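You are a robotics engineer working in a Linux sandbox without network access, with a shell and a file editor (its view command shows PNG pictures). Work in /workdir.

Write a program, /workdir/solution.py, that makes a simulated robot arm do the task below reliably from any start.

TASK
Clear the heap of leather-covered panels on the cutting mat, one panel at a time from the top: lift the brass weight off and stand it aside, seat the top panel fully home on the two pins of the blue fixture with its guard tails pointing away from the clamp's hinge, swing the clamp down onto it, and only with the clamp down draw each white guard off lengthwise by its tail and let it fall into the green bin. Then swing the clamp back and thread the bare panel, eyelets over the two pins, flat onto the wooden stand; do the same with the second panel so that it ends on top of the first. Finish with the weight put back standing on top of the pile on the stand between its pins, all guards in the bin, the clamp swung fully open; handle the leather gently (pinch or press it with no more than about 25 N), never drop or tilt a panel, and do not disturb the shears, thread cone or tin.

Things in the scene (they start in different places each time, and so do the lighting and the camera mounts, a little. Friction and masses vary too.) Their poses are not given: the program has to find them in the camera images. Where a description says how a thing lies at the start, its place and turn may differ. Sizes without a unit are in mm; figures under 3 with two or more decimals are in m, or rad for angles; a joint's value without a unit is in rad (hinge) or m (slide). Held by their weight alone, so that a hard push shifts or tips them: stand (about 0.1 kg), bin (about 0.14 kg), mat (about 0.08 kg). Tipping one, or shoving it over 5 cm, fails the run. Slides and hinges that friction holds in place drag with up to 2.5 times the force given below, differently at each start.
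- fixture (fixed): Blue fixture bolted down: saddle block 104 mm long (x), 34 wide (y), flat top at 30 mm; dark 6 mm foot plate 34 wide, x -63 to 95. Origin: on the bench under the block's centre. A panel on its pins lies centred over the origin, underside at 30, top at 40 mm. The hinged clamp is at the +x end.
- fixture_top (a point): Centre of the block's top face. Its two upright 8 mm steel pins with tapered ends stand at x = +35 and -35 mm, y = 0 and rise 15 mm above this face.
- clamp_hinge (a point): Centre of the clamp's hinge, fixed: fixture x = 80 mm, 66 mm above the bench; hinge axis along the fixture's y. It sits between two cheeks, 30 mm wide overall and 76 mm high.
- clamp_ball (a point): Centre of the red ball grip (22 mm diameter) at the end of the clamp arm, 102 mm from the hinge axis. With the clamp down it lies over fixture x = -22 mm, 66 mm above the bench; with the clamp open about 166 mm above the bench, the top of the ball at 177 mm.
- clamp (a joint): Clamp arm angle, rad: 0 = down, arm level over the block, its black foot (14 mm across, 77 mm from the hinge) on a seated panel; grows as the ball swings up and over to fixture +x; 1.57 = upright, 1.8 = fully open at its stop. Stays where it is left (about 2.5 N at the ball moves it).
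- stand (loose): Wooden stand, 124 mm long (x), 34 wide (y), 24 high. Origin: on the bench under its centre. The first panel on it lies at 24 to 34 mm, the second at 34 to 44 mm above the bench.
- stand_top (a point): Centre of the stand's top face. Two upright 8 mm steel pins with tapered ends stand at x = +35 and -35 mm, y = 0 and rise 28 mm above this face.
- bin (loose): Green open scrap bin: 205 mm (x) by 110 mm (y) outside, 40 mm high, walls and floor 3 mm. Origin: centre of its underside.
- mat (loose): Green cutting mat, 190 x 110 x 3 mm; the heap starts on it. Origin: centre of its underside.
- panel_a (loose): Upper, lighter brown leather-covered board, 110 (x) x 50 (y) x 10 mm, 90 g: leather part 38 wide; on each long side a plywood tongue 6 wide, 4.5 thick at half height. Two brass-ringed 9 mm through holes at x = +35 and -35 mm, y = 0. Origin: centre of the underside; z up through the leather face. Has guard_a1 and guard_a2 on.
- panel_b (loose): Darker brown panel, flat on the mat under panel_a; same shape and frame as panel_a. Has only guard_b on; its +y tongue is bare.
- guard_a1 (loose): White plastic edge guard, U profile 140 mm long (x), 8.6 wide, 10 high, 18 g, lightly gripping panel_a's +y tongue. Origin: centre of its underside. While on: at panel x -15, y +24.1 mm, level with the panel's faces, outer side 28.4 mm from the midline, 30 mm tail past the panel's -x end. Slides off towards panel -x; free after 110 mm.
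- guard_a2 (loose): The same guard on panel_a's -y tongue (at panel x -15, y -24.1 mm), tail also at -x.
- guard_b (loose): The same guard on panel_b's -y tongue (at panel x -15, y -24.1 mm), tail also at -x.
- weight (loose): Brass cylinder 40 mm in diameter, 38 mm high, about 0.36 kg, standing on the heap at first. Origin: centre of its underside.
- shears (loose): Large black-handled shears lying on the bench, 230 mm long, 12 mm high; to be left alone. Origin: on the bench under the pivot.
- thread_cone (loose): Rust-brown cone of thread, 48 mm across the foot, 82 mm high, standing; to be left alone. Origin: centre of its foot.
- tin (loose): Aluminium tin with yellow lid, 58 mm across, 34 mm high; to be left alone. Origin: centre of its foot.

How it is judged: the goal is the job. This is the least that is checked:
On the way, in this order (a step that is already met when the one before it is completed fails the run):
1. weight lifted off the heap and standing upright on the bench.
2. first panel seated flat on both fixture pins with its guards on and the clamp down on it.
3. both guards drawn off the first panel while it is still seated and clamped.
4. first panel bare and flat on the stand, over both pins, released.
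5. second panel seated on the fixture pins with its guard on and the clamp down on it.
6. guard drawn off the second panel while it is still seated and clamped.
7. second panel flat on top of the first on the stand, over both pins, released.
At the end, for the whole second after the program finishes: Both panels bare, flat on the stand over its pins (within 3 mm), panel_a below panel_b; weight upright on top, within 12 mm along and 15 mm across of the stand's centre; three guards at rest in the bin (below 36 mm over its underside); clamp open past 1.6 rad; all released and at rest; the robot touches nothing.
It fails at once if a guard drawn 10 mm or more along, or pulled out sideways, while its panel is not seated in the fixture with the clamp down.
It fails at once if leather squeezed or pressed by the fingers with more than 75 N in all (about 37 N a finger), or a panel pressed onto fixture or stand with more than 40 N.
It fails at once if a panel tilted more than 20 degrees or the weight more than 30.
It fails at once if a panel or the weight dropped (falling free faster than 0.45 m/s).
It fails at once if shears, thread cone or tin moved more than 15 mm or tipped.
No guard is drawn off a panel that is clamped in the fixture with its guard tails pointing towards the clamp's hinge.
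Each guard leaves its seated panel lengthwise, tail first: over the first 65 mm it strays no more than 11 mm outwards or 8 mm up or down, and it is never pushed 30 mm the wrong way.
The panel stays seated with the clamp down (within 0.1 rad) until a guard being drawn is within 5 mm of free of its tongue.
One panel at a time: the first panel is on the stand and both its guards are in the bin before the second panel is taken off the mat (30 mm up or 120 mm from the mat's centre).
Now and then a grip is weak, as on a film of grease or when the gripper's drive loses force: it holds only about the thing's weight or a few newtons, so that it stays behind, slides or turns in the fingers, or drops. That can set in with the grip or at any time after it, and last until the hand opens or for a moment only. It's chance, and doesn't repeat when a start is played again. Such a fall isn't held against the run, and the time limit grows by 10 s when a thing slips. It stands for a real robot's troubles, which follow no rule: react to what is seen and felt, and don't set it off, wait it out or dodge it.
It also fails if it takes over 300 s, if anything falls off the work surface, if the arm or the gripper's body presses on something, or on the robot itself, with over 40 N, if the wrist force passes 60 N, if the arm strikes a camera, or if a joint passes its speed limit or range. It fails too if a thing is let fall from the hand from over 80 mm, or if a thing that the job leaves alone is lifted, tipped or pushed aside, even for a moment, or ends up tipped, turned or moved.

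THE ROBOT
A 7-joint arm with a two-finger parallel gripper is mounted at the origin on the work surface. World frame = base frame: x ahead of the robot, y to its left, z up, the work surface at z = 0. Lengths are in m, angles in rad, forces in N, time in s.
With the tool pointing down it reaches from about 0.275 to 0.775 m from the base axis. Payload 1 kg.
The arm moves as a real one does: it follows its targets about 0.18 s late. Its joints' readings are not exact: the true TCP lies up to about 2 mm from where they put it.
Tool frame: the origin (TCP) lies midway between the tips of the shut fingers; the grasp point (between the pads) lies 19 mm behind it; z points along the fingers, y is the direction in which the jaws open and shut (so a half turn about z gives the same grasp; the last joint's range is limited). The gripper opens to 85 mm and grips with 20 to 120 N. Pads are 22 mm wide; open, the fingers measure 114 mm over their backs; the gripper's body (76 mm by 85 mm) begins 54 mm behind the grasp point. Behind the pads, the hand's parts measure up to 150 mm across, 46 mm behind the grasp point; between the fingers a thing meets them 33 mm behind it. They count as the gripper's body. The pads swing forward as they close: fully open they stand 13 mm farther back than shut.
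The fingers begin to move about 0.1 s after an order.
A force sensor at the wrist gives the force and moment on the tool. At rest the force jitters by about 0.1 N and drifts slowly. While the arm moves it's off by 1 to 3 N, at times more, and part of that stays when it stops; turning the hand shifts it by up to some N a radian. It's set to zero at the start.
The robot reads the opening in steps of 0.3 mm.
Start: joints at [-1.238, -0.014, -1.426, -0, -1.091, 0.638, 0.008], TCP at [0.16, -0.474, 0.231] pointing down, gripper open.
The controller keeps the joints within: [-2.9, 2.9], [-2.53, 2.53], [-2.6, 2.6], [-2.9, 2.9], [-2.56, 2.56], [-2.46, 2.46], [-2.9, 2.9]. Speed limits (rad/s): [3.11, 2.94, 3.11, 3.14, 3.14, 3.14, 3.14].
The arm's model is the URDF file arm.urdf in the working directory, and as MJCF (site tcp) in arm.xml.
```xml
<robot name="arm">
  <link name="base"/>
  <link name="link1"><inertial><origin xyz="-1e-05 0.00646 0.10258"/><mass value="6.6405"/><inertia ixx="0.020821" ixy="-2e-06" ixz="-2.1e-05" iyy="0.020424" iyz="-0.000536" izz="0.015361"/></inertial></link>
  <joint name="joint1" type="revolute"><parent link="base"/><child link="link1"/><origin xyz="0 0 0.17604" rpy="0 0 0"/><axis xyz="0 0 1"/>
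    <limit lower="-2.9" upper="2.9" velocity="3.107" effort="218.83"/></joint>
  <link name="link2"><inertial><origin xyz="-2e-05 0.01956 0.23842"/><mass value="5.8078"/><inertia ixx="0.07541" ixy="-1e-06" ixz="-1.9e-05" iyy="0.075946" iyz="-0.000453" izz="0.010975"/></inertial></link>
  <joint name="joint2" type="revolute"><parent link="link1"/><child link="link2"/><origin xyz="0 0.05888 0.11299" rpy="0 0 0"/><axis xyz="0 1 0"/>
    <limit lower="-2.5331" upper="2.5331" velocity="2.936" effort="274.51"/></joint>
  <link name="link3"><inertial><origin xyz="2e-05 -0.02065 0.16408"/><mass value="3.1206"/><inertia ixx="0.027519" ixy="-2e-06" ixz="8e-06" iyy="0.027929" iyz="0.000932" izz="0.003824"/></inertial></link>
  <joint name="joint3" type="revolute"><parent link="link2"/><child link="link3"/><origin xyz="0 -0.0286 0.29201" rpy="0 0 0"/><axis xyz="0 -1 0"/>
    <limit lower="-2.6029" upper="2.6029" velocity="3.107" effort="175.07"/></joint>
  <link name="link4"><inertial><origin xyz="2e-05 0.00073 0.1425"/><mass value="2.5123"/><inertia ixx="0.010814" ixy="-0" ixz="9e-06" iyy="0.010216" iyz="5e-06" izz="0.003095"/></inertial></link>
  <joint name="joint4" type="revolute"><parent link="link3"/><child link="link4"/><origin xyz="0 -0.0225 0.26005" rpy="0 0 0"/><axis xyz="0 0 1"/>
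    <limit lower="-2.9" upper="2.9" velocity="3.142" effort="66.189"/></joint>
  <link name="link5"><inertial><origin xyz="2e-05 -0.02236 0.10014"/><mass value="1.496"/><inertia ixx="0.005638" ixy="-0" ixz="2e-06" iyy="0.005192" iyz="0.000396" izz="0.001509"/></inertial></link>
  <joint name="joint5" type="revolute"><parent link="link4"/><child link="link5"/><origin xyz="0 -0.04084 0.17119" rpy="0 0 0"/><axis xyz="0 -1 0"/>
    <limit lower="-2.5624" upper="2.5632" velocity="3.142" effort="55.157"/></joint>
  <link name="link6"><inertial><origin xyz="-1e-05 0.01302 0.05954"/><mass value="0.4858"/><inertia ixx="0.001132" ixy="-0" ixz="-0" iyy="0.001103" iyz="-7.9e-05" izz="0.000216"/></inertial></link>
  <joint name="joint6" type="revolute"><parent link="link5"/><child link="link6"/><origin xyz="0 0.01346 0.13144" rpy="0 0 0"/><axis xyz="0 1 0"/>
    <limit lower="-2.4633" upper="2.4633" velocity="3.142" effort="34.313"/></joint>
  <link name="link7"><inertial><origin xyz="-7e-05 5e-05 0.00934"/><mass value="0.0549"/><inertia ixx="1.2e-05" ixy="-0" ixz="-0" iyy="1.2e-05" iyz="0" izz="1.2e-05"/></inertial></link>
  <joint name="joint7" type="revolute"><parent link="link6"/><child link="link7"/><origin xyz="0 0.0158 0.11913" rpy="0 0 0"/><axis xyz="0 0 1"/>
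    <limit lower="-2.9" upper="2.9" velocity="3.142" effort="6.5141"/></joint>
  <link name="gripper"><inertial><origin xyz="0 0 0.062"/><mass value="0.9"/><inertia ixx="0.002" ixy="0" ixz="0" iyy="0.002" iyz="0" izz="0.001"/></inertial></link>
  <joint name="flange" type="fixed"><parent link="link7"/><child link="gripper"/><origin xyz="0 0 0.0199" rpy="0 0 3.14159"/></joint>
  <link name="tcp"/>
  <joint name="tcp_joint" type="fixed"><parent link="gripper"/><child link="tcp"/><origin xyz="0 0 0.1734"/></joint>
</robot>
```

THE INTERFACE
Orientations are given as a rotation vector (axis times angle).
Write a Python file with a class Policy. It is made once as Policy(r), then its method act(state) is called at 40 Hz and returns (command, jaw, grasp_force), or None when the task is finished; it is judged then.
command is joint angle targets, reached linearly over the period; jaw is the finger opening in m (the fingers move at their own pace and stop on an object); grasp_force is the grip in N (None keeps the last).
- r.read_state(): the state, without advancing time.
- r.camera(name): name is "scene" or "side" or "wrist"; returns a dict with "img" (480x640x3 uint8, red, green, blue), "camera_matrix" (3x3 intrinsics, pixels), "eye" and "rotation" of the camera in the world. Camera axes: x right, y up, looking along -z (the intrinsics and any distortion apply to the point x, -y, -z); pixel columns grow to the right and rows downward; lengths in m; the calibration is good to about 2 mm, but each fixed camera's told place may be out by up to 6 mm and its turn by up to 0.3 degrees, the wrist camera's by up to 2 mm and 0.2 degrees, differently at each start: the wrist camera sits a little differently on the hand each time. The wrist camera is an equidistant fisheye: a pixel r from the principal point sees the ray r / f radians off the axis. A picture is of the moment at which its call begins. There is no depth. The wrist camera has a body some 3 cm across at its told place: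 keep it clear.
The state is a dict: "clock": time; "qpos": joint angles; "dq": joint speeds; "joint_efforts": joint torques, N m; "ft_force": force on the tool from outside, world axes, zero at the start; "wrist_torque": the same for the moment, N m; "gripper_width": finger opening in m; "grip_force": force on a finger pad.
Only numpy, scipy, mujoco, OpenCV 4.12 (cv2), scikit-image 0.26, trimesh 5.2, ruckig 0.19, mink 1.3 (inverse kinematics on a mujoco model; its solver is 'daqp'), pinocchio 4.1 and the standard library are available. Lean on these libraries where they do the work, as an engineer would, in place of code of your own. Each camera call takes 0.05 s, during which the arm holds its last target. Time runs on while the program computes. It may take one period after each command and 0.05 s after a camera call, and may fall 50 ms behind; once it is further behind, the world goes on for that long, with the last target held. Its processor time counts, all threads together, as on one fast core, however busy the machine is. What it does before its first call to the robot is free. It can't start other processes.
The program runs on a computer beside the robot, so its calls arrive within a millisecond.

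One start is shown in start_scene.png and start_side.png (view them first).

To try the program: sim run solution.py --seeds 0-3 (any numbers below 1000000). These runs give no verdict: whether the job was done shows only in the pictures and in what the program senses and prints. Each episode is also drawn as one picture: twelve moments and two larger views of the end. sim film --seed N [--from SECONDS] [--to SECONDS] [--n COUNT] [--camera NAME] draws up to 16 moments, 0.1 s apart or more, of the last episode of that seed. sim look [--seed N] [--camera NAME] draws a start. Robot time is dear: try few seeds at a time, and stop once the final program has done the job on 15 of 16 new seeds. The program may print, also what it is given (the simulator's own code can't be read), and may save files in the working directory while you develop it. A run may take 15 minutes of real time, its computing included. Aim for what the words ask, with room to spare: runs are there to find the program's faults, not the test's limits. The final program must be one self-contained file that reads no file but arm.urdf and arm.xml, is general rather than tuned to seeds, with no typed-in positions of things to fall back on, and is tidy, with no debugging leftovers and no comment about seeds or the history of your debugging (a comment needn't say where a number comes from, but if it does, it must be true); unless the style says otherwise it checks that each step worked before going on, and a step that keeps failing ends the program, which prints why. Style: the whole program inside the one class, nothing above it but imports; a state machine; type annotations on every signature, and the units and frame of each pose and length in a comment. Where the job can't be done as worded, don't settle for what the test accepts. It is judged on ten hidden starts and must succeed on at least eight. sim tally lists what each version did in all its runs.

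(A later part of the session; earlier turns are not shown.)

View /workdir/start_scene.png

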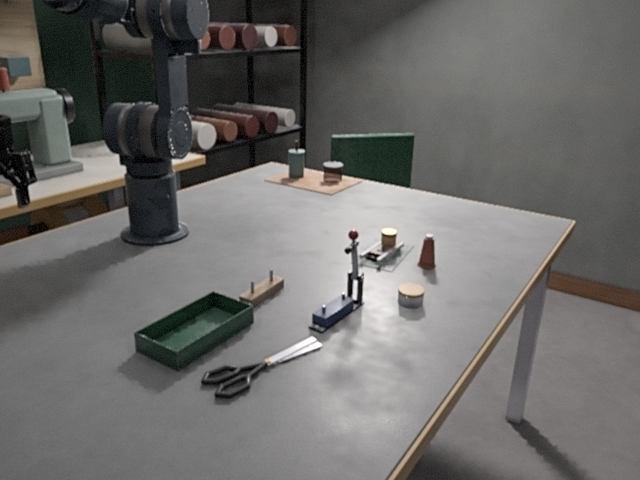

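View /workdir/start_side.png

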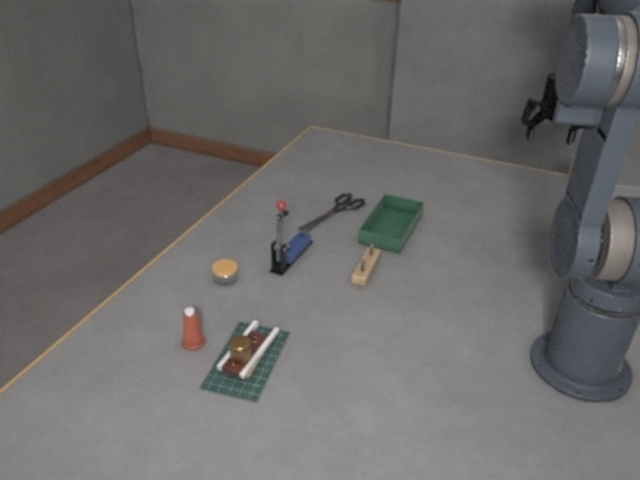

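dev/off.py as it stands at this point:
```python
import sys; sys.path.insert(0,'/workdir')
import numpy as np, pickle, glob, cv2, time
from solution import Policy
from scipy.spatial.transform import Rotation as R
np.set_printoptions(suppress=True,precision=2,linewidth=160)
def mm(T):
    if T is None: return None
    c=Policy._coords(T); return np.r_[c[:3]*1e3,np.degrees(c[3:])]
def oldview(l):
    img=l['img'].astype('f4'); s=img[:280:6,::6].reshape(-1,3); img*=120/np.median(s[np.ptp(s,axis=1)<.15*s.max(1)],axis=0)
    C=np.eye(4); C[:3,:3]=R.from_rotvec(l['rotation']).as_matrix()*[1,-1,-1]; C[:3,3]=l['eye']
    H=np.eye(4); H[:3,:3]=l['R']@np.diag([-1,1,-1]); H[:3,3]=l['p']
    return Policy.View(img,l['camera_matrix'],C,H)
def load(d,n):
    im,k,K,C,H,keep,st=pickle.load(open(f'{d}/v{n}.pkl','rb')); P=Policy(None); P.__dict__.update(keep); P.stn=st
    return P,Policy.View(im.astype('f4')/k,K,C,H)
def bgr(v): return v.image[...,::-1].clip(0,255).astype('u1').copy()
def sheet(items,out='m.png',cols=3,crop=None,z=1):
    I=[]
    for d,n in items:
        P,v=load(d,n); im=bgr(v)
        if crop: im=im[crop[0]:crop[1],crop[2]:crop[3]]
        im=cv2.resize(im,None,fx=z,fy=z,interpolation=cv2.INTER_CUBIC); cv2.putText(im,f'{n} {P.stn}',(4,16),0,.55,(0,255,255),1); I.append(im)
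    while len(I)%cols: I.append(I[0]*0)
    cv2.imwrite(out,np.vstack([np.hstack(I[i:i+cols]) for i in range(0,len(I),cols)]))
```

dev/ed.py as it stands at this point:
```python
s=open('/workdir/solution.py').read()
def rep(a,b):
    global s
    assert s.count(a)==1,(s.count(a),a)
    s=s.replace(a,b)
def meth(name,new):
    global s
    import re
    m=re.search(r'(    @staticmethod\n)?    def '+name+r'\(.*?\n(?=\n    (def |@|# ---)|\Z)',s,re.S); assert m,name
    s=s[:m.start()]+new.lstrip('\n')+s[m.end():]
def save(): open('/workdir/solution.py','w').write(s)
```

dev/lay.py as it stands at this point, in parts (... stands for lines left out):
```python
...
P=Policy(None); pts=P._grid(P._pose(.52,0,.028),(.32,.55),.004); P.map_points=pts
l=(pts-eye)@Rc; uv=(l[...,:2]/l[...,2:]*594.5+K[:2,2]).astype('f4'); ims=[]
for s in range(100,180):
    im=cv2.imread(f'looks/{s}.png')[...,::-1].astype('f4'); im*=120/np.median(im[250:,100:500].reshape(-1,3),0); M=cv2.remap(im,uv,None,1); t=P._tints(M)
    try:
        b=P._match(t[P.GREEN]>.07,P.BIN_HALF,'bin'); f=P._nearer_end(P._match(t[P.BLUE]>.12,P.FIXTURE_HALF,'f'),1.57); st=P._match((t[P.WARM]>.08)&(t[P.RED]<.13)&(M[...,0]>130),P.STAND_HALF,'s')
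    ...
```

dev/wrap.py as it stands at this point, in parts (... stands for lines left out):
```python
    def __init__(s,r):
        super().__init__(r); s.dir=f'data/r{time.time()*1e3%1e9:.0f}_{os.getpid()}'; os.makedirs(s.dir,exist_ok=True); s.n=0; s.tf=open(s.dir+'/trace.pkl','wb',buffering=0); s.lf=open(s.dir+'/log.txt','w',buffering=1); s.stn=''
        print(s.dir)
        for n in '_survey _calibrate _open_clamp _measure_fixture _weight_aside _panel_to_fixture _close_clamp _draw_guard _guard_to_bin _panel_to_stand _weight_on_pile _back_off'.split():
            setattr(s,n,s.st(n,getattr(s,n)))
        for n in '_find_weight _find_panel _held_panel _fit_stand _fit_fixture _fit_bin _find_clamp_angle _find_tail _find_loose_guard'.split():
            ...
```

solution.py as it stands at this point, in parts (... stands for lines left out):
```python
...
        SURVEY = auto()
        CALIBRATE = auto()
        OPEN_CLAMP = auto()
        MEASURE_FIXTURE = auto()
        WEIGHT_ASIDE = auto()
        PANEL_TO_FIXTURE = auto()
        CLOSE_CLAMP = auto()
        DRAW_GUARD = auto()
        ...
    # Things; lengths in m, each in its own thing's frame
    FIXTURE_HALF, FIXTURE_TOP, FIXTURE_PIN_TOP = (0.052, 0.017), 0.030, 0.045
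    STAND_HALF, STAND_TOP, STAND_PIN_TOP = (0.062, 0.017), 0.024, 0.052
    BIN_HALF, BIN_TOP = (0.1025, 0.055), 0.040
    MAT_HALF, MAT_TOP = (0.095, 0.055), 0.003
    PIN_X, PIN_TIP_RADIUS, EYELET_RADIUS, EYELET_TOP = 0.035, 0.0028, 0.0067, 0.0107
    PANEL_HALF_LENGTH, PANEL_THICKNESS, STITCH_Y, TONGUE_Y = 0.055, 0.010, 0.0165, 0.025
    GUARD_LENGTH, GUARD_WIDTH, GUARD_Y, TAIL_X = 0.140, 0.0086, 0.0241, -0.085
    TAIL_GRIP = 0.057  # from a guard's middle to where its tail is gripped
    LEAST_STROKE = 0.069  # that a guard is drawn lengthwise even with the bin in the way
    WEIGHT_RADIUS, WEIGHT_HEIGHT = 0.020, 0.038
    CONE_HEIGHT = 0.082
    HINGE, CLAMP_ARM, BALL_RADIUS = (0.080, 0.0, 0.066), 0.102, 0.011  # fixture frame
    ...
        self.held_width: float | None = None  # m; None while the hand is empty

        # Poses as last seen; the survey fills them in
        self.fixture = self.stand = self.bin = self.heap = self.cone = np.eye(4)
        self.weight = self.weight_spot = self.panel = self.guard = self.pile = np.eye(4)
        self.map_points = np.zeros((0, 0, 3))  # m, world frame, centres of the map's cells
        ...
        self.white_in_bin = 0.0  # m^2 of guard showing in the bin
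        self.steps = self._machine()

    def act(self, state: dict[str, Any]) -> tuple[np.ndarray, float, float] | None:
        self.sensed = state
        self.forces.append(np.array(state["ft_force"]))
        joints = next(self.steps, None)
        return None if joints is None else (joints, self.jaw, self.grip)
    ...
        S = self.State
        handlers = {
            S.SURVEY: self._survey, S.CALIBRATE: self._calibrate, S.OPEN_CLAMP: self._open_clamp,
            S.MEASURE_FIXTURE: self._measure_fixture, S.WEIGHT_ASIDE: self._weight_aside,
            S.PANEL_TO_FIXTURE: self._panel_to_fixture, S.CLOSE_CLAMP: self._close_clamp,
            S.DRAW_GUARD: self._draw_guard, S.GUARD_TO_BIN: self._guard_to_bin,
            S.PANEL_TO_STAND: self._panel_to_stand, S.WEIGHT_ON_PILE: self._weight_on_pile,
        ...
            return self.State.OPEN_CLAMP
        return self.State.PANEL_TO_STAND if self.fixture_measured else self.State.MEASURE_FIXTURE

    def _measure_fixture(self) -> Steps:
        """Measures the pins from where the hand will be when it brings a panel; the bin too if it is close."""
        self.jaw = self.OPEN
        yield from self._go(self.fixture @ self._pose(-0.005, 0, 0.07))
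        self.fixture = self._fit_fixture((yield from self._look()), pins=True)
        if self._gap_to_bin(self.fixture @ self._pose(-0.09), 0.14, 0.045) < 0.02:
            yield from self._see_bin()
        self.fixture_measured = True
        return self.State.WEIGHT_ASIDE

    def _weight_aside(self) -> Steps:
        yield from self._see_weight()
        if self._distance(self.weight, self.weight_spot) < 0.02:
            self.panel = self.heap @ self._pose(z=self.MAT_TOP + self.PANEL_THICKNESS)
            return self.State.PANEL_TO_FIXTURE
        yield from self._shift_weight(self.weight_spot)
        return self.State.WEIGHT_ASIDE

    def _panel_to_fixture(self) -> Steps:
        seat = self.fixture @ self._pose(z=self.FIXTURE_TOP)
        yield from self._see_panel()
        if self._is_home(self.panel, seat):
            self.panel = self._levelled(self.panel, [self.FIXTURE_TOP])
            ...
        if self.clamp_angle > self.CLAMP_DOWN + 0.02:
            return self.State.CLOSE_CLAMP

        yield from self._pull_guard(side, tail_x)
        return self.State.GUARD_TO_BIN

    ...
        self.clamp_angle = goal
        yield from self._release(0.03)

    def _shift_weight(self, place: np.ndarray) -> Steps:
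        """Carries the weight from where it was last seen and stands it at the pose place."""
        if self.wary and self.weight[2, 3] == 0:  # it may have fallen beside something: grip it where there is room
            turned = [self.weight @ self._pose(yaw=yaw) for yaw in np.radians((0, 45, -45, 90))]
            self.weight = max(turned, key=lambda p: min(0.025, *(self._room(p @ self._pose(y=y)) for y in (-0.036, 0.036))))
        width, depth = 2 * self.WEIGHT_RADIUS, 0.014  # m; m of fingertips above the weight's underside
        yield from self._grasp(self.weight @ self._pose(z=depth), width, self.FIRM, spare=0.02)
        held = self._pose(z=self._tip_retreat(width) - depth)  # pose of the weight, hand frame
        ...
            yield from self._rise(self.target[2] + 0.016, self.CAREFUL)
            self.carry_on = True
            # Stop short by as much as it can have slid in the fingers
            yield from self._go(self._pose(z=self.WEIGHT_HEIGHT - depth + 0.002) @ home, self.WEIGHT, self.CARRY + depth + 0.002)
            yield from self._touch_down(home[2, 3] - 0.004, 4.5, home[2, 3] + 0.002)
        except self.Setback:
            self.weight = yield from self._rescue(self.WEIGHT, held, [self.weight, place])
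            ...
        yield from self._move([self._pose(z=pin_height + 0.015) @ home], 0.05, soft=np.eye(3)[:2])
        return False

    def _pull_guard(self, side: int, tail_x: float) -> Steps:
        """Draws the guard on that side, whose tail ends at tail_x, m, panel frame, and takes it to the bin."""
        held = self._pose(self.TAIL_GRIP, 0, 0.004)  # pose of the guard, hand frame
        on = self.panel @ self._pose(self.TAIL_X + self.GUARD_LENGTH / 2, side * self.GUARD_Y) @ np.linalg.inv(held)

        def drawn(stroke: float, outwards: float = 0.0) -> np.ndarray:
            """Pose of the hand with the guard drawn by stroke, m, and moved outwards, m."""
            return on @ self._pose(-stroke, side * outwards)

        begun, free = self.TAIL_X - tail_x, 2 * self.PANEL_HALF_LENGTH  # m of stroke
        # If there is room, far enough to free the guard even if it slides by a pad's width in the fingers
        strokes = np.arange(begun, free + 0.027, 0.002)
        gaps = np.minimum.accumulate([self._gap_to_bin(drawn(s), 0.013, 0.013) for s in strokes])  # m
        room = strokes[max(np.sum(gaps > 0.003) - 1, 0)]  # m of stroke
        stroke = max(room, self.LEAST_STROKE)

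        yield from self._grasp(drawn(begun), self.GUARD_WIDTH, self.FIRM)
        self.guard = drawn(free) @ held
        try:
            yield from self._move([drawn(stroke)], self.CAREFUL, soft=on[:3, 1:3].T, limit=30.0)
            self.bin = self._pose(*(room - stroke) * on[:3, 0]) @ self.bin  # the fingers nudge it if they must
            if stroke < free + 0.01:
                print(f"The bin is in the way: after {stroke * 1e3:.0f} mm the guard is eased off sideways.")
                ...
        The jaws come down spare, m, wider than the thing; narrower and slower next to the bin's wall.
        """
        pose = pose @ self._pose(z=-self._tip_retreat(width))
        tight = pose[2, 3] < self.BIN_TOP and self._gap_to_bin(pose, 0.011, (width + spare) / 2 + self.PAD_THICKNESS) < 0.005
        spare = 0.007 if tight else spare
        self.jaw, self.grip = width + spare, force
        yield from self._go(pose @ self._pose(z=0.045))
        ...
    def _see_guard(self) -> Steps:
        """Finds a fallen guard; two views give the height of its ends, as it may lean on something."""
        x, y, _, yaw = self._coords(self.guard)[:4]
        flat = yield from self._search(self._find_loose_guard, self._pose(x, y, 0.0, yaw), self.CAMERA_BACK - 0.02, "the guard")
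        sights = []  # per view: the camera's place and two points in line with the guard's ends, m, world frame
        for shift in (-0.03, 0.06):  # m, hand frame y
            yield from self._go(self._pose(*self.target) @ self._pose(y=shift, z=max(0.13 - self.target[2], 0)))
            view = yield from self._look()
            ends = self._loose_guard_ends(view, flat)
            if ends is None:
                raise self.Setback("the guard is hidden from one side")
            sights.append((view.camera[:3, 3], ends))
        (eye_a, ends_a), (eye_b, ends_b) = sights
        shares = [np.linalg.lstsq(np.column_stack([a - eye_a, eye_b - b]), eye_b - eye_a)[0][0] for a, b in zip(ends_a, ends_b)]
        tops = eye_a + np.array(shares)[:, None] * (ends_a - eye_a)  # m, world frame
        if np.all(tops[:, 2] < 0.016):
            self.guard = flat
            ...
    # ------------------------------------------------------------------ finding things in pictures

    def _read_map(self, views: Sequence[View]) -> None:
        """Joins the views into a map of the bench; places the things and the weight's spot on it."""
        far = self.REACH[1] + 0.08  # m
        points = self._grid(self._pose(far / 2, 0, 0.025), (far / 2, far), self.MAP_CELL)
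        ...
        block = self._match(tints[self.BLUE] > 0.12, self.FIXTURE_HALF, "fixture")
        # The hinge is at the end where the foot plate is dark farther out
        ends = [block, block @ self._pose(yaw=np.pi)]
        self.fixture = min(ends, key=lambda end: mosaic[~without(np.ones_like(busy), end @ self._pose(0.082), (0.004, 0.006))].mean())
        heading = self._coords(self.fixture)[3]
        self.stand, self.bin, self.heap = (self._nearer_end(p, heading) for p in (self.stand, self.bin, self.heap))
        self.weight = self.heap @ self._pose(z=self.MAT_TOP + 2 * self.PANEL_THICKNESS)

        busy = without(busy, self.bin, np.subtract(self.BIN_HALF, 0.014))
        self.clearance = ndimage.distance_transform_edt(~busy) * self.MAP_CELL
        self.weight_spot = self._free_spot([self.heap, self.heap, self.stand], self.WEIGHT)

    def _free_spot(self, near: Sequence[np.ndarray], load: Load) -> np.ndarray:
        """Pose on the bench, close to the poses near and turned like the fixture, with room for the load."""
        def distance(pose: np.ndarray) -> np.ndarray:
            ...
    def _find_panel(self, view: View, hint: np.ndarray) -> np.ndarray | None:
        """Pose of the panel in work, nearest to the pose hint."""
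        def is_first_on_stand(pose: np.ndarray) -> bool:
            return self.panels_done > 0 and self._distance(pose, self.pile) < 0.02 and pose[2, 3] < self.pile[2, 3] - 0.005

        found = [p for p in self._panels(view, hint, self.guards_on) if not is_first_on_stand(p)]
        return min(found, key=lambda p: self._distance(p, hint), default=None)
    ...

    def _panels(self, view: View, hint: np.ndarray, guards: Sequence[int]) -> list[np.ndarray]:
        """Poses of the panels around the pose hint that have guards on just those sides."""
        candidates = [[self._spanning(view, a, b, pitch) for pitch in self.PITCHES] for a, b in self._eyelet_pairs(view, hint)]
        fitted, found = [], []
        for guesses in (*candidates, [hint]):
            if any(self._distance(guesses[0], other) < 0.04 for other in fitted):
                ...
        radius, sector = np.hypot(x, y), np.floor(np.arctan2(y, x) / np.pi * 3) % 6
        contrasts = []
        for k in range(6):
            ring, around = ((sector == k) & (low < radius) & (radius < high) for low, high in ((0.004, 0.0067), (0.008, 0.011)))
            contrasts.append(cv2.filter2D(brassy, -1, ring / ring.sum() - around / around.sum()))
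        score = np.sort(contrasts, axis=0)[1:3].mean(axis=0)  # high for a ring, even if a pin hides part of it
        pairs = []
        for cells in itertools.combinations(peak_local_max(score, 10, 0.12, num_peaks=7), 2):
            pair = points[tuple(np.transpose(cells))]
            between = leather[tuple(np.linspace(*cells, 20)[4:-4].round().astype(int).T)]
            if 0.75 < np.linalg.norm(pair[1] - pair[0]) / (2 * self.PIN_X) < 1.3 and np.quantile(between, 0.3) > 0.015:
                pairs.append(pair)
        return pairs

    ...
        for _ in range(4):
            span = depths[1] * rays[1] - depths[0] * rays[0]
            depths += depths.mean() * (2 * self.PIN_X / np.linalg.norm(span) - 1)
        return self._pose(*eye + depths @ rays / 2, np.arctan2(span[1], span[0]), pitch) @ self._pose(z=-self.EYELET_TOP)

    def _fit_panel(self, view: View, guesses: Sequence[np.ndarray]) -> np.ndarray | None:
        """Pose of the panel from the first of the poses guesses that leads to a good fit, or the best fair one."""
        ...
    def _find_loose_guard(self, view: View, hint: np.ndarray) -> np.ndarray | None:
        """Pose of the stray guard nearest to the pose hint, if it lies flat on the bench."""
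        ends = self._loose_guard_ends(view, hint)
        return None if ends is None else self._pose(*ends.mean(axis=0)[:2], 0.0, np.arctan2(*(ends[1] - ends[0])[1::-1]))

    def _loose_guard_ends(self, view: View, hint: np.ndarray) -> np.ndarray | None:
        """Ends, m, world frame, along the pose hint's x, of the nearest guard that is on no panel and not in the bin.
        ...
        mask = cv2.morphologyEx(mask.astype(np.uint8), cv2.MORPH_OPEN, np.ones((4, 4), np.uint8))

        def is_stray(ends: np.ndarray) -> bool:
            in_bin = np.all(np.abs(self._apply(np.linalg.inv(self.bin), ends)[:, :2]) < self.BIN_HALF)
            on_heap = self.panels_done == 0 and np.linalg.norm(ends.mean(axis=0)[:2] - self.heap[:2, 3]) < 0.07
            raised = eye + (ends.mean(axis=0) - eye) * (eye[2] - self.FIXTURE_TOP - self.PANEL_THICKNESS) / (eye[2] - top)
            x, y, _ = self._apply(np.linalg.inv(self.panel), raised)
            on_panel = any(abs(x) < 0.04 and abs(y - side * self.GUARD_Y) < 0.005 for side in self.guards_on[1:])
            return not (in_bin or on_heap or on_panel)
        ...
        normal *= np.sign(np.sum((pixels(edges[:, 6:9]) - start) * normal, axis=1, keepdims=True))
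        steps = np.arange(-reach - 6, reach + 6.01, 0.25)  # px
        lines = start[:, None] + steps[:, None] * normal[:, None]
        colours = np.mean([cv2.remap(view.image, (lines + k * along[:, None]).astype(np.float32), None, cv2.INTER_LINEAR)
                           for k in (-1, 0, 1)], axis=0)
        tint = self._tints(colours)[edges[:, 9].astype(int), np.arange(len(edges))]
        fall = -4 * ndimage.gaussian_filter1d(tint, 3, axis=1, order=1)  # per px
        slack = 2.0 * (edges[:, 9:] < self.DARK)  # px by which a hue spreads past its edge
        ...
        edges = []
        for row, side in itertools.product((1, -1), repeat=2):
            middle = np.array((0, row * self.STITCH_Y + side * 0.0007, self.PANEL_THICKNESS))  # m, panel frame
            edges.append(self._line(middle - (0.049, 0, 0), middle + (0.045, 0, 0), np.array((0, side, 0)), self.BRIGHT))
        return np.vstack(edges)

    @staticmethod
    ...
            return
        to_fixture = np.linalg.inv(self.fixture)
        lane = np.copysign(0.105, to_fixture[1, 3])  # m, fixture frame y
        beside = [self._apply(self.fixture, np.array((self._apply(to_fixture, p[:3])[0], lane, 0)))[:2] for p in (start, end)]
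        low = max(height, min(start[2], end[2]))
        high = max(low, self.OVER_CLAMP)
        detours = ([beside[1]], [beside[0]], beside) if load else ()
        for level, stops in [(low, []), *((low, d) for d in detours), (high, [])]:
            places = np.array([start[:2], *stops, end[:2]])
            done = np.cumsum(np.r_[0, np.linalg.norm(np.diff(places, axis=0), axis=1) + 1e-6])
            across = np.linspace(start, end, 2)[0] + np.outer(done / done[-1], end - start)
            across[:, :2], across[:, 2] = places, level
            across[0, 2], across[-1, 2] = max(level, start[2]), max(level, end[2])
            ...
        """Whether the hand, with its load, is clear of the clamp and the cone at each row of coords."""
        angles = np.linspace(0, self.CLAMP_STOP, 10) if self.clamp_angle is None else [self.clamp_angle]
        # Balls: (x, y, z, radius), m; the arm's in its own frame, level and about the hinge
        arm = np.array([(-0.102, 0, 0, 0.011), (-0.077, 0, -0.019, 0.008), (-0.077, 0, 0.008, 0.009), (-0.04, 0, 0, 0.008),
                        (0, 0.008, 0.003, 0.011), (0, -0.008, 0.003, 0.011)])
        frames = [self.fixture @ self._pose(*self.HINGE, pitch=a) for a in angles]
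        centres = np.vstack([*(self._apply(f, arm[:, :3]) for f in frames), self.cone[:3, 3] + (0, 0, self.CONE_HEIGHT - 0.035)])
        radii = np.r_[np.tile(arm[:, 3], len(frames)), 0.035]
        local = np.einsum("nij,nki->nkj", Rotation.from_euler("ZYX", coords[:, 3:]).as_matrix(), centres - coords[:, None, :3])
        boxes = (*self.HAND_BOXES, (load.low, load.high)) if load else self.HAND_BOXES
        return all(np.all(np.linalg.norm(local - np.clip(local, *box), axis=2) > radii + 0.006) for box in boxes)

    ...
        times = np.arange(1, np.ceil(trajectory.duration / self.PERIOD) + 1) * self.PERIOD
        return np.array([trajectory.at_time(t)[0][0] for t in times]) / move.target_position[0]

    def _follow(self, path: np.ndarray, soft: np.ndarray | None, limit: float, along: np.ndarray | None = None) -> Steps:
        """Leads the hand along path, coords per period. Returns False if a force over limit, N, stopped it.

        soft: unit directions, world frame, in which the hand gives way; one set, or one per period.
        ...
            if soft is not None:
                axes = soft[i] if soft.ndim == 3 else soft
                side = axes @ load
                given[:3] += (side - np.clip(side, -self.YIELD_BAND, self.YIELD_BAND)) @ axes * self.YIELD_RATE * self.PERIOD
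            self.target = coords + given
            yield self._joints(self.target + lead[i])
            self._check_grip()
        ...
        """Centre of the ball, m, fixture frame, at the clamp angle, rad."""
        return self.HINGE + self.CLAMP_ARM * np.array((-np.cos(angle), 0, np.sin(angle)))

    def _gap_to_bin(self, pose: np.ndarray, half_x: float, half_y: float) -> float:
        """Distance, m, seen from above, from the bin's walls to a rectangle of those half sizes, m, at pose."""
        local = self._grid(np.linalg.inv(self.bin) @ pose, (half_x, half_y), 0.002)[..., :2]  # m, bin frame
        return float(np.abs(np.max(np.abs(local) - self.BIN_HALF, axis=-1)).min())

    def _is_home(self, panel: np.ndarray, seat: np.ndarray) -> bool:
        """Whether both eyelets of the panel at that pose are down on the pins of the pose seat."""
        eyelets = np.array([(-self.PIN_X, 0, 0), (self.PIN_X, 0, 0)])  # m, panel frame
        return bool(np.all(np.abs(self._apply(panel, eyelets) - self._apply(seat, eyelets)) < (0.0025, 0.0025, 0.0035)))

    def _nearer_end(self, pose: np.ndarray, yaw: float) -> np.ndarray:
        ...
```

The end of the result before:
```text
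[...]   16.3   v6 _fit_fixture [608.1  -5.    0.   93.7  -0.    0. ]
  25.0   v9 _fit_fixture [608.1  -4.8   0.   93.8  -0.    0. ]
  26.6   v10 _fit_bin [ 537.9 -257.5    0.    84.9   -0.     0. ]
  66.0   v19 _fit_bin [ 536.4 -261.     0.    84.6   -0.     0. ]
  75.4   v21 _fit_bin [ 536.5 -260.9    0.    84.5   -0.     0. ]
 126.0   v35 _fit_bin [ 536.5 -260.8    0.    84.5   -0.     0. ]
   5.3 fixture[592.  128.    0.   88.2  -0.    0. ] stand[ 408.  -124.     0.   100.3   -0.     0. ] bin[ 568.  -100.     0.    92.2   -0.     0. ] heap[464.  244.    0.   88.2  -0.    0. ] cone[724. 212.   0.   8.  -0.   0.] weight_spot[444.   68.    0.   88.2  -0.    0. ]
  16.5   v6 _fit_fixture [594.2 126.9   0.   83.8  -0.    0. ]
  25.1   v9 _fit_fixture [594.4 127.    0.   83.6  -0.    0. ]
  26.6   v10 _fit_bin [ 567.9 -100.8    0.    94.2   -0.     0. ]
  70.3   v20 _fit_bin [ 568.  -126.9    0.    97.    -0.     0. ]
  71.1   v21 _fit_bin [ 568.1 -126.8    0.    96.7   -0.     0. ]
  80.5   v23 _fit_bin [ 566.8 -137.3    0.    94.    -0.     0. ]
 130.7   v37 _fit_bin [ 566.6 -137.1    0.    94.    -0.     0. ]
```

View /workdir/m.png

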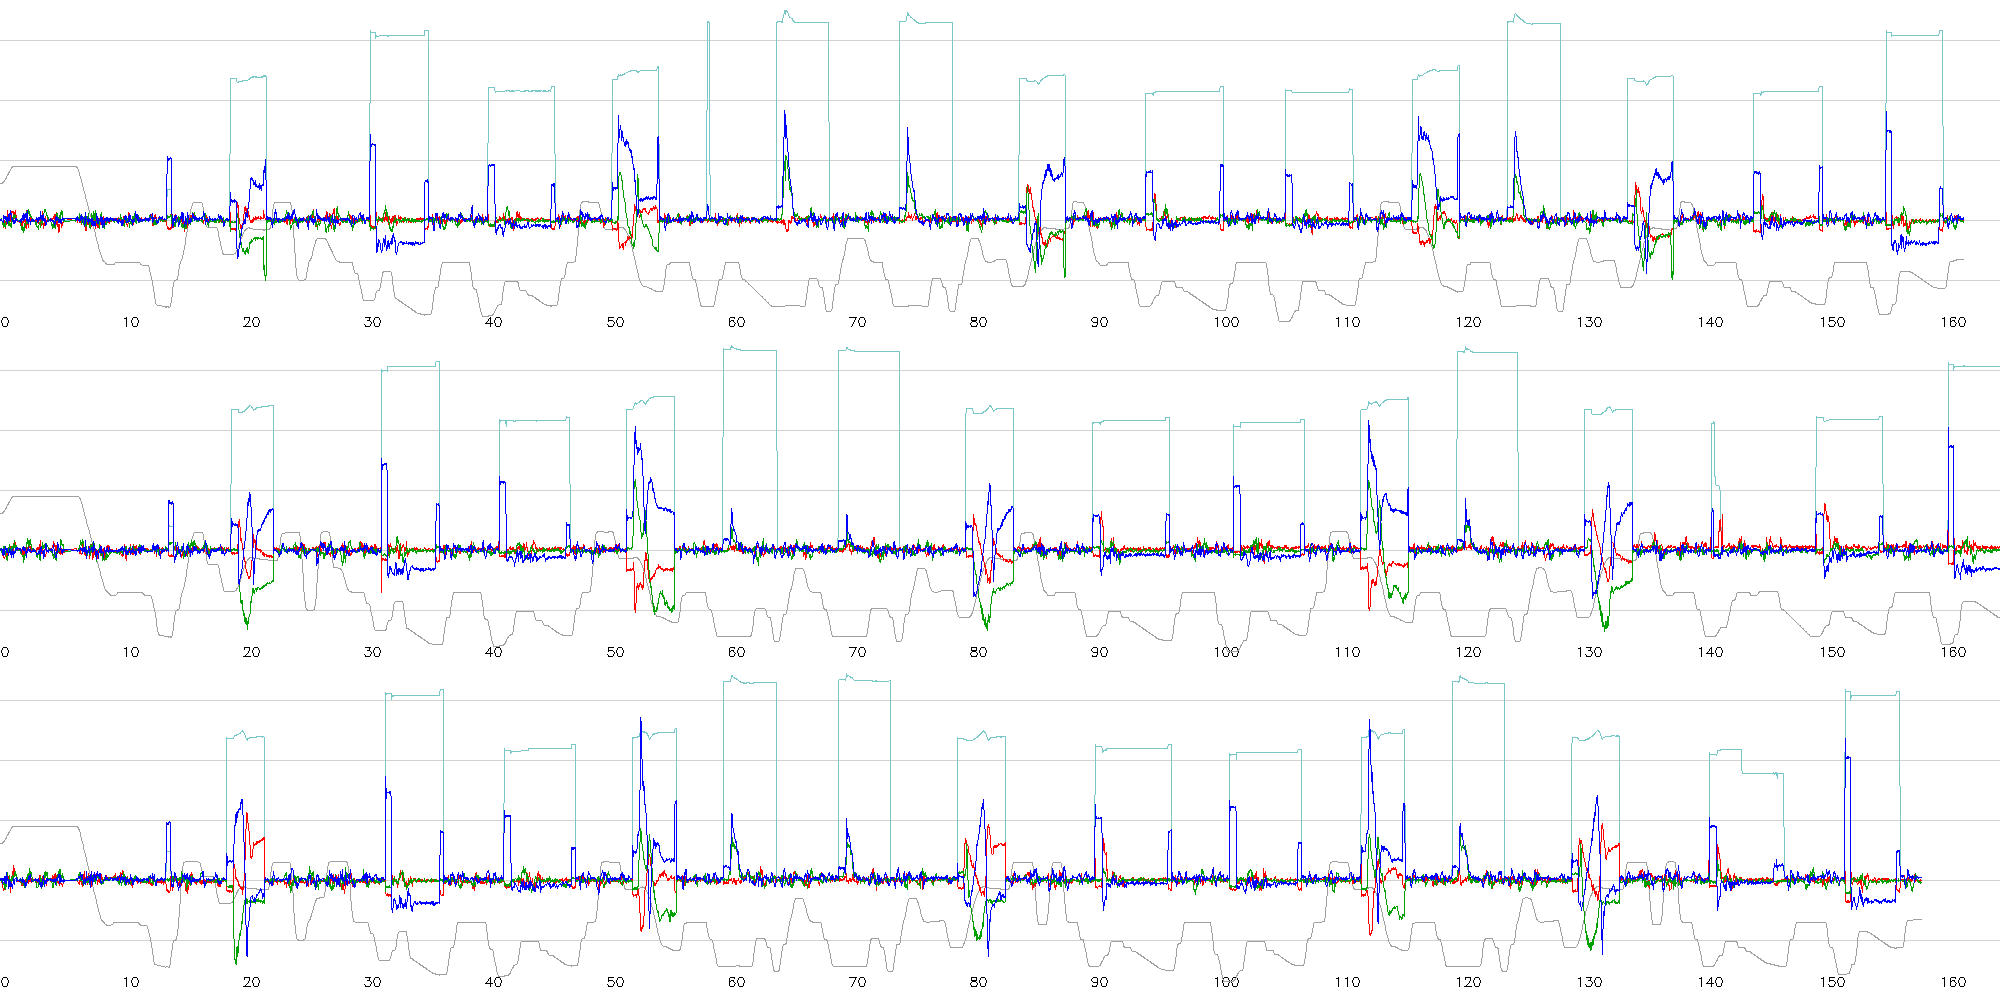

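```bash
cd /workdir && python dev/lay.py 2>&1 | tail -30; python - <<'E'
import sys; sys.path.insert(0,'dev')
from off import *
P=Policy(None)
for name,f,b in (('22',(608.1,-4.8,93.8),(537.9,-257.5,84.9)),('118',(594.4,127,83.6),(567.9,-100.8,94.2))):
    F=P._pose(f[0]/1e3,f[1]/1e3,0,np.radians(f[2])); B=P._pose(b[0]/1e3,b[1]/1e3,0,np.radians(b[2]))
    print(name,mm(np.linalg.inv(F)@B))
    lane=P._grid(F@P._pose(-.13),(.075,.04),.002)
    for turn in (0,):
      best=[]
      for a in np.radians(range(0,360,10)):
        for d in np.arange(0,.12,.002):
            B2=P._pose(d*np.cos(a),d*np.sin(a))@B
            g=np.max(np.abs(P._apply(np.linalg.inv(B2),lane)[...,:2])-P.BIN_HALF,axis=-1).min()
            if g>0: best.append((round(d*1e3),round(np.degrees(a)))); break
      print(sorted(best)[:5])
E
```

View /workdir/m.png

```text
118 [600. 112.  88.] bin [ 588. -140.] (-147, 0) stand [768.   4.] (None, 122)
138 [712. 104. 108.] bin [528.  60.] (None, 150) stand [840.  88.] (None, 53)
145 [ 676. -120.   88.] bin [576. -84.] (-51, 38) stand [772.  16.] (None, None)
146 [644.  48.  92.] bin [540. -40.] (None, 49) stand [ 452. -184.] (None, 185)
156 [556. -52.  84.] bin [444. -40.] (None, 50) stand [ 392. -260.] (None, 126)
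167 [708. -48.  92.] bin [600. -40.] (None, 52) stand [828. -40.] (None, None)
172 [652.  48.  92.] bin [ 552. -252.] (None, 49) stand [512.  20.] (None, 125)
22 [-247.49   86.79    0.     -8.9     0.      0.  ]
[(24, 170), (24, 180), (24, 190), (26, 160), (26, 200)]
118 [-229.33    0.94    0.     10.6    -0.      0.  ]
[(88, 260), (88, 270), (88, 280), (90, 180), (90, 190)]
```

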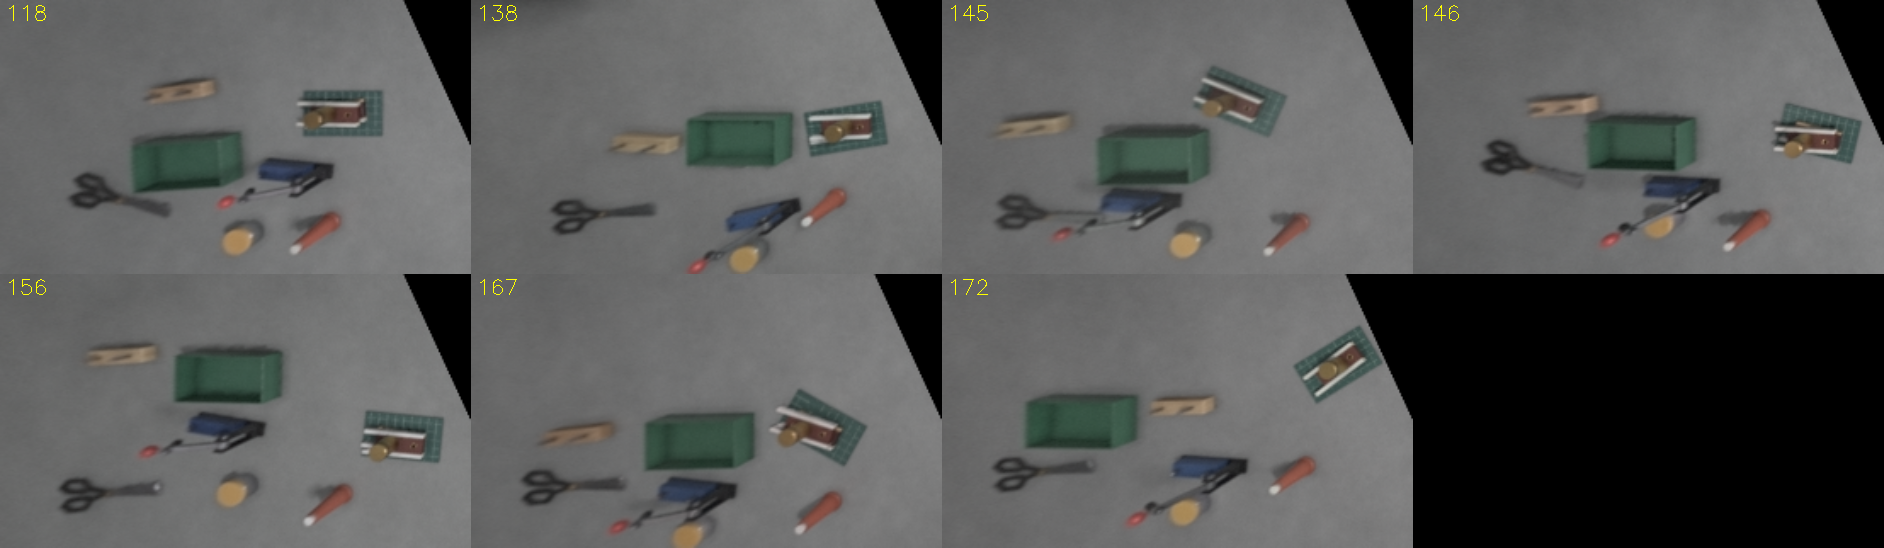

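```bash
cd /workdir && cp solution.py dev/solution_before_lane.py && cd dev && cat > e_lane.py <<'E'
from ed import *
rep("        MEASURE_FIXTURE = auto()\n","        MEASURE_FIXTURE = auto()\n        CLEAR_LANE = auto()\n")
rep("    BIN_HALF, BIN_TOP = (0.1025, 0.055), 0.040\n","    BIN_HALF, BIN_TOP, BIN_WALL = (0.1025, 0.055), 0.040, 0.003\n    BIN_LEEWAY = 0.036  # that the bin may be slid from where it stood\n")
rep("    LEAST_STROKE = 0.069  # that a guard is drawn lengthwise even with the bin in the way\n",
    "    LANE_X, LANE_HALF = -0.095, (0.11, 0.04)  # fixture frame: where fingers hold the panel and draw its guards\n")
rep("self.fixture = self.stand = self.bin = self.heap = self.cone = np.eye(4)","self.fixture = self.stand = self.bin = self.bin_at_start = self.heap = self.cone = np.eye(4)")
rep("""            S.MEASURE_FIXTURE: self._measure_fixture, S.WEIGHT_ASIDE: self._weight_aside,
""","""            S.MEASURE_FIXTURE: self._measure_fixture, S.CLEAR_LANE: self._clear_lane,
            S.WEIGHT_ASIDE: self._weight_aside,
""")
meth('_measure_fixture','''
    def _measure_fixture(self) -> Steps:
        """Measures the pins from where the hand will be when it brings a panel."""
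        self.jaw = self.OPEN
        yield from self._go(self.fixture @ self._pose(-0.005, 0, 0.07))
        self.fixture = self._fit_fixture((yield from self._look()), pins=True)
        self.fixture_measured = True
        return self.State.CLEAR_LANE

    def _clear_lane(self) -> Steps:
        """Slides the bin aside if it stands in the lane along which the guards are drawn."""
        lane = self._grid(self.fixture @ self._pose(self.LANE_X), self.LANE_HALF, 0.005)
        if self._outside_bin(lane, self.bin).min() < 0.04:
            yield from self._see_bin()
        if self._outside_bin(lane, self.bin).min() < 0.001:
            yield from self._slide_bin(self._bin_spot(lane))
            return self.State.CLEAR_LANE
        self.clearance = np.minimum(self.clearance, np.abs(self._outside_bin(self.map_points, self.bin)))
        self.weight_spot = self._free_spot([self.heap, self.heap, self.stand], self.WEIGHT)
        return self.State.WEIGHT_ASIDE
''')
rep('''        self.weight_spot = self._free_spot([self.heap, self.heap, self.stand], self.WEIGHT)

    def _free_spot''','''        self.bin_at_start = self.bin

    def _bin_spot(self, lane: np.ndarray) -> np.ndarray:
        """Pose for the bin, within its leeway and touching nothing, off the points lane, m, world frame."""
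        taken = self.map_points[self.clearance == 0]  # m, world frame
        others = taken[self._outside_bin(taken, self.bin_at_start) > 0.02]
        shifts = self._grid(np.eye(4), (self.BIN_LEEWAY, self.BIN_LEEWAY), 0.004).reshape(-1, 3)  # m, world frame
        spots = [self._pose(*shift) @ self.bin for shift in sorted(shifts, key=np.linalg.norm)]
        spots = [spot for spot in spots if self._distance(spot, self.bin_at_start) <= self.BIN_LEEWAY]
        for margin in (0.008, 0.003):  # m
            for spot in spots:
                if self._outside_bin(lane, spot).min() > margin and self._outside_bin(others, spot).min() > 0.012:
                    return spot
        raise self.Setback("the bin leaves no room to draw the guards lengthwise and cannot be slid far enough")

    def _free_spot''')
rep('places the things and the weight\'s spot on it."""','places the things on it."""')
rep('''    def _shift_weight(self''','''    def _slide_bin(self, spot: np.ndarray) -> Steps:
        """Pinches the bin's long wall that is farther from the fixture and slides the bin to the pose spot."""
        y = self.BIN_HALF[1] - self.BIN_WALL / 2  # m, bin frame
        walls = [self._pose(0, side * y, self.BIN_TOP - 0.015) for side in (1, -1)]  # fingertip poses, bin frame
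        tips = max(walls, key=lambda wall: self._distance(self.bin @ wall, self.fixture))
        yield from self._grasp(self.bin @ tips, self.BIN_WALL, self.GENTLE, spare=0.018)
        yield from self._move([spot @ tips], 0.03, soft=np.eye(3)[2:], limit=10.0)
        yield from self._wait(0.2)
        self.bin = spot
        yield from self._release()

    def _shift_weight(self''')
meth('_pull_guard','''
    def _pull_guard(self, side: int, tail_x: float) -> Steps:
        """Draws the guard on that side, whose tail ends at tail_x, m, panel frame, and takes it to the bin."""
        held = self._pose(self.TAIL_GRIP, 0, 0.004)  # pose of the guard, hand frame
        on = self.panel @ self._pose(self.TAIL_X + self.GUARD_LENGTH / 2, side * self.GUARD_Y) @ np.linalg.inv(held)
        begun, free = self.TAIL_X - tail_x, 2 * self.PANEL_HALF_LENGTH  # m of stroke
        # If there is room, far enough to free the guard even if it slides by a pad's width in the fingers
        off = on @ self._pose(-free - 0.026)
        if self._gap_to_bin(off, 0.013, 0.013) < 0.003:
            off = on @ self._pose(-free - 0.01)

        yield from self._grasp(on @ self._pose(-begun), self.GUARD_WIDTH, self.FIRM)
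        self.guard = on @ self._pose(-free) @ held
        try:
            yield from self._move([off], self.CAREFUL, soft=on[:3, 1:3].T, limit=30.0)
        except self.Setback:
            if self._distance(self._hand(), on) > free + 0.01:
                self.guard = yield from self._rescue(self.GUARD, held)
            raise
        yield from self._bin_guard(held)
''')
rep("""        tight = pose[2, 3] < self.BIN_TOP and self._gap_to_bin(pose, 0.011, (width + spare) / 2 + self.PAD_THICKNESS) < 0.005
""","""        gap = self._gap_to_bin(pose, 0.011, (width + spare) / 2 + self.PAD_THICKNESS)  # m
        tight = gap < 0.005 and pose[2, 3] < self.BIN_TOP and width > self.BIN_WALL  # unless it is the wall itself
""")
meth('_gap_to_bin','''
    def _gap_to_bin(self, pose: np.ndarray, half_x: float, half_y: float) -> float:
        """Distance, m, seen from above, from the bin's walls to a rectangle of those half sizes, m, at pose."""
        return float(np.abs(self._outside_bin(self._grid(pose, (half_x, half_y), 0.002), self.bin)).min())

    def _outside_bin(self, points: np.ndarray, pose: np.ndarray) -> np.ndarray:
        """How far, m, seen from above, points, m, world frame, are outside the bin at pose; negative inside."""
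        return np.max(np.abs(self._apply(np.linalg.inv(pose), points)[..., :2]) - self.BIN_HALF, axis=-1)
''')
rep("in_bin = np.all(np.abs(self._apply(np.linalg.inv(self.bin), ends)[:, :2]) < self.BIN_HALF)","in_bin = np.all(self._outside_bin(ends, self.bin) < 0)")
# docstrings
for name,doc in dict(_open_clamp="Swings the clamp back to its stop, from whatever angle it is at.",
  _weight_aside="Lifts the weight off the heap and stands it on a free spot of the bench.",
  _panel_to_fixture="Seats the top panel on the fixture's pins, its guards' tails away from the hinge.",
  _close_clamp="Swings the clamp down onto the seated panel.",
  _panel_to_stand="Threads the bare panel over the stand's pins, onto what lies there.",
  _weight_on_pile="Stands the weight on the pile, between the stand's pins.",
  _see_weight="Measures where the weight stands.",
  _see_panel="Measures where the panel in work lies.").items():
    rep(f"    def {name}(self) -> Steps:\n",f'    def {name}(self) -> Steps:\n        """{doc}"""\n')
rep('''tuple[np.ndarray, float, float] | None:
        self.sensed''','''tuple[np.ndarray, float, float] | None:
        """Returns joint targets, rad, the jaw opening, m, and the grip, N; None once the program has ended."""
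        self.sensed''')
# long lines
rep("""            self.weight = max(turned, key=lambda p: min(0.025, *(self._room(p @ self._pose(y=y)) for y in (-0.036, 0.036))))
""","""            fingers = [self._pose(y=y) for y in (-0.036, 0.036)]  # poses, weight frame
            self.weight = max(turned, key=lambda p: min(0.025, *(self._room(p @ finger) for finger in fingers)))
""")
rep("""            yield from self._go(self._pose(z=self.WEIGHT_HEIGHT - depth + 0.002) @ home, self.WEIGHT, self.CARRY + depth + 0.002)
""","""            above = self._pose(z=self.WEIGHT_HEIGHT - depth + 0.002) @ home
            yield from self._go(above, self.WEIGHT, self.CARRY + depth + 0.002)
""")
rep("""        flat = yield from self._search(self._find_loose_guard, self._pose(x, y, 0.0, yaw), self.CAMERA_BACK - 0.02, "the guard")
""","""        hint = self._pose(x, y, 0.0, yaw)
        flat = yield from self._search(self._find_loose_guard, hint, self.CAMERA_BACK - 0.02, "the guard")
""")
rep("""eye_b - eye_a)[0][0] for a, b in zip(ends_a, ends_b)]""","""eye_b - eye_a)[0][0]
                  for a, b in zip(ends_a, ends_b)]""")
rep("""        self.fixture = min(ends, key=lambda end: mosaic[~without(np.ones_like(busy), end @ self._pose(0.082), (0.004, 0.006))].mean())
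""","""        plates = [~without(np.ones_like(busy), end @ self._pose(0.082), (0.004, 0.006)) for end in ends]
        self.fixture = ends[np.argmin([mosaic[plate].mean() for plate in plates])]
""")
rep("""            return self.panels_done > 0 and self._distance(pose, self.pile) < 0.02 and pose[2, 3] < self.pile[2, 3] - 0.005
""","""            under_pile_top = self._distance(pose, self.pile) < 0.02 and pose[2, 3] < self.pile[2, 3] - 0.005
            return self.panels_done > 0 and under_pile_top
""")
rep("""for pitch in self.PITCHES] for a, b in self._eyelet_pairs(view, hint)]""","""for pitch in self.PITCHES]
                      for a, b in self._eyelet_pairs(view, hint)]""")
rep("""(radius < high) for low, high in""","""(radius < high)
                            for low, high in""")
rep("""            if 0.75 < np.linalg.norm(pair[1] - pair[0]) / (2 * self.PIN_X) < 1.3 and np.quantile(between, 0.3) > 0.015:
""","""            if 0.75 < np.linalg.norm(pair[1] - pair[0]) / (2 * self.PIN_X) < 1.3 and np.quantile(between, 0.3) > 0.015:
""")
rep("""        return self._pose(*eye + depths @ rays / 2, np.arctan2(span[1], span[0]), pitch) @ self._pose(z=-self.EYELET_TOP)
""","""        middle = self._pose(*eye + depths @ rays / 2, np.arctan2(span[1], span[0]), pitch)
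        return middle @ self._pose(z=-self.EYELET_TOP)
""")
rep("""        return None if ends is None else self._pose(*ends.mean(axis=0)[:2], 0.0, np.arctan2(*(ends[1] - ends[0])[1::-1]))
""","""        if ends is None:
            return None
        return self._pose(*ends.mean(axis=0)[:2], 0.0, np.arctan2(*(ends[1] - ends[0])[1::-1]))
""")
rep("""            raised = eye + (ends.mean(axis=0) - eye) * (eye[2] - self.FIXTURE_TOP - self.PANEL_THICKNESS) / (eye[2] - top)
""","""            depth = eye[2] - self.FIXTURE_TOP - self.PANEL_THICKNESS  # m from the camera down to a seated panel
            raised = eye + (ends.mean(axis=0) - eye) * depth / (eye[2] - top)
""")
rep("""        colours = np.mean([cv2.remap(view.image, (lines + k * along[:, None]).astype(np.float32), None, cv2.INTER_LINEAR)
                           for k in (-1, 0, 1)], axis=0)
""","""        beside = [(lines + k * along[:, None]).astype(np.float32) for k in (-1, 0, 1)]  # px
        colours = np.mean([cv2.remap(view.image, line, None, cv2.INTER_LINEAR) for line in beside], axis=0)
""")
rep("""            edges.append(self._line(middle - (0.049, 0, 0), middle + (0.045, 0, 0), np.array((0, side, 0)), self.BRIGHT))
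""","""            out = np.array((0, side, 0))
            edges.append(self._line(middle - (0.049, 0, 0), middle + (0.045, 0, 0), out, self.BRIGHT))
""")
rep("""lane, 0)))[:2] for p in (start, end)]""","""lane, 0)))[:2]
                  for p in (start, end)]""")
rep("across = np.linspace(start, end, 2)[0] + np.outer","across = start + np.outer")
rep("""        arm = np.array([(-0.102, 0, 0, 0.011), (-0.077, 0, -0.019, 0.008), (-0.077, 0, 0.008, 0.009), (-0.04, 0, 0, 0.008),
                        (0, 0.008""","""        arm = np.array([(-0.102, 0, 0, 0.011), (-0.077, 0, -0.019, 0.008), (-0.077, 0, 0.008, 0.009),
                        (-0.04, 0, 0, 0.008), (0, 0.008""")
rep("""        centres = np.vstack([*(self._apply(f, arm[:, :3]) for f in frames), self.cone[:3, 3] + (0, 0, self.CONE_HEIGHT - 0.035)])
""","""        cone = self.cone[:3, 3] + (0, 0, self.CONE_HEIGHT - 0.035)  # m, world frame
        centres = np.vstack([*(self._apply(f, arm[:, :3]) for f in frames), cone])
""")
rep("""        local = np.einsum("nij,nki->nkj", Rotation.from_euler("ZYX", coords[:, 3:]).as_matrix(), centres - coords[:, None, :3])
""","""        turns = Rotation.from_euler("ZYX", coords[:, 3:]).as_matrix()
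        local = np.einsum("nij,nki->nkj", turns, centres - coords[:, None, :3])  # m, hand frame
""")
rep("""limit: float, along: np.ndarray | None = None) -> Steps:""","""limit: float,
                along: np.ndarray | None = None) -> Steps:""")
rep("""                given[:3] += (side - np.clip(side, -self.YIELD_BAND, self.YIELD_BAND)) @ axes * self.YIELD_RATE * self.PERIOD
""","""                excess = side - np.clip(side, -self.YIELD_BAND, self.YIELD_BAND)  # N
                given[:3] += excess @ axes * self.YIELD_RATE * self.PERIOD
""")
save()
E
python e_lane.py; cd ..; awk 'length>120{print FNR": "length}' solution.py
sed -i "s/_measure_fixture _weight_aside/_measure_fixture _clear_lane _weight_aside/" dev/wrap.py
cat > dev/t12.py <<'E'
from off import *
for d in sorted(glob.glob('data/r*'))[2:]:
    P=Policy(None); P._read_map([load(d,i)[1] for i in range(4)])
    lane=P._grid(P.fixture@P._pose(P.LANE_X),P.LANE_HALF,.005); g=P._outside_bin(lane,P.bin).min(); o=''
    if g<.004:
        t=time.time()
        try: o=mm(P._bin_spot(lane))[:2]-mm(P.bin)[:2]
        except P.Setback as e: o=e
        o=(o,round(time.time()-t,3))
    print(d,round(g*1e3),o)
E
python dev/t12.py
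cat > dev/t13.py <<'E'
exec(open('dev/lay.py').read().split('for s in')[0])
o=[]
for s in range(100,180):
    im=cv2.imread(f'looks/{s}.png')[...,::-1].astype('f4'); im*=120/np.median(im[250:,100:500].reshape(-1,3),0); M=cv2.remap(im,uv,None,1); t=P._tints(M)
    f=P._nearer_end(P._match(t[P.BLUE]>.12,P.FIXTURE_HALF,'f'),1.57)
    try: tin=P._match((t[P.BRASS]>.17)&(M[...,0]>140),(.022,.022),'t')
    except Exception as e: continue
    o.append(mm(np.linalg.inv(f)@tin)[:2].round())
o=np.array(o); print(len(o),o[np.argsort(np.abs(o[:,1]))][:12].tolist())
E
python dev/t13.py
```

```text
data/r221118752_9928 20 
data/r222131339_15618 10 
data/r222131341_15615 51 
data/r222131341_15620 205 
data/r222131662_15622 52 
data/r222800174_26032 51 
data/r222800174_26034 205 
data/r222800264_26037 125 
data/r222800391_26042 182 
data/r223475608_3678 -16 (array([-32.,   0.]), 0.04)
data/r223475611_3682 106 
data/r223475611_3684 132 
data/r223475623_3688 53 
data/r224688567_20893 16 
data/r224688574_20895 11 
data/r224688644_20891 -55 (Setback('the bin leaves no room to draw the guards lengthwise and cannot be slid far enough'), 0.046)
data/r224688663_20901 -16 (array([-32.,   0.]), 0.035)
70 [[162.0, 6.0], [158.0, -50.0], [-153.0, -62.0], [56.0, -75.0], [-40.0, -76.0], [-30.0, -76.0], [-45.0, -79.0], [-31.0, -80.0], [-27.0, -83.0], [16.0, -83.0], [-17.0, -85.0], [-24.0, -85.0]]
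```

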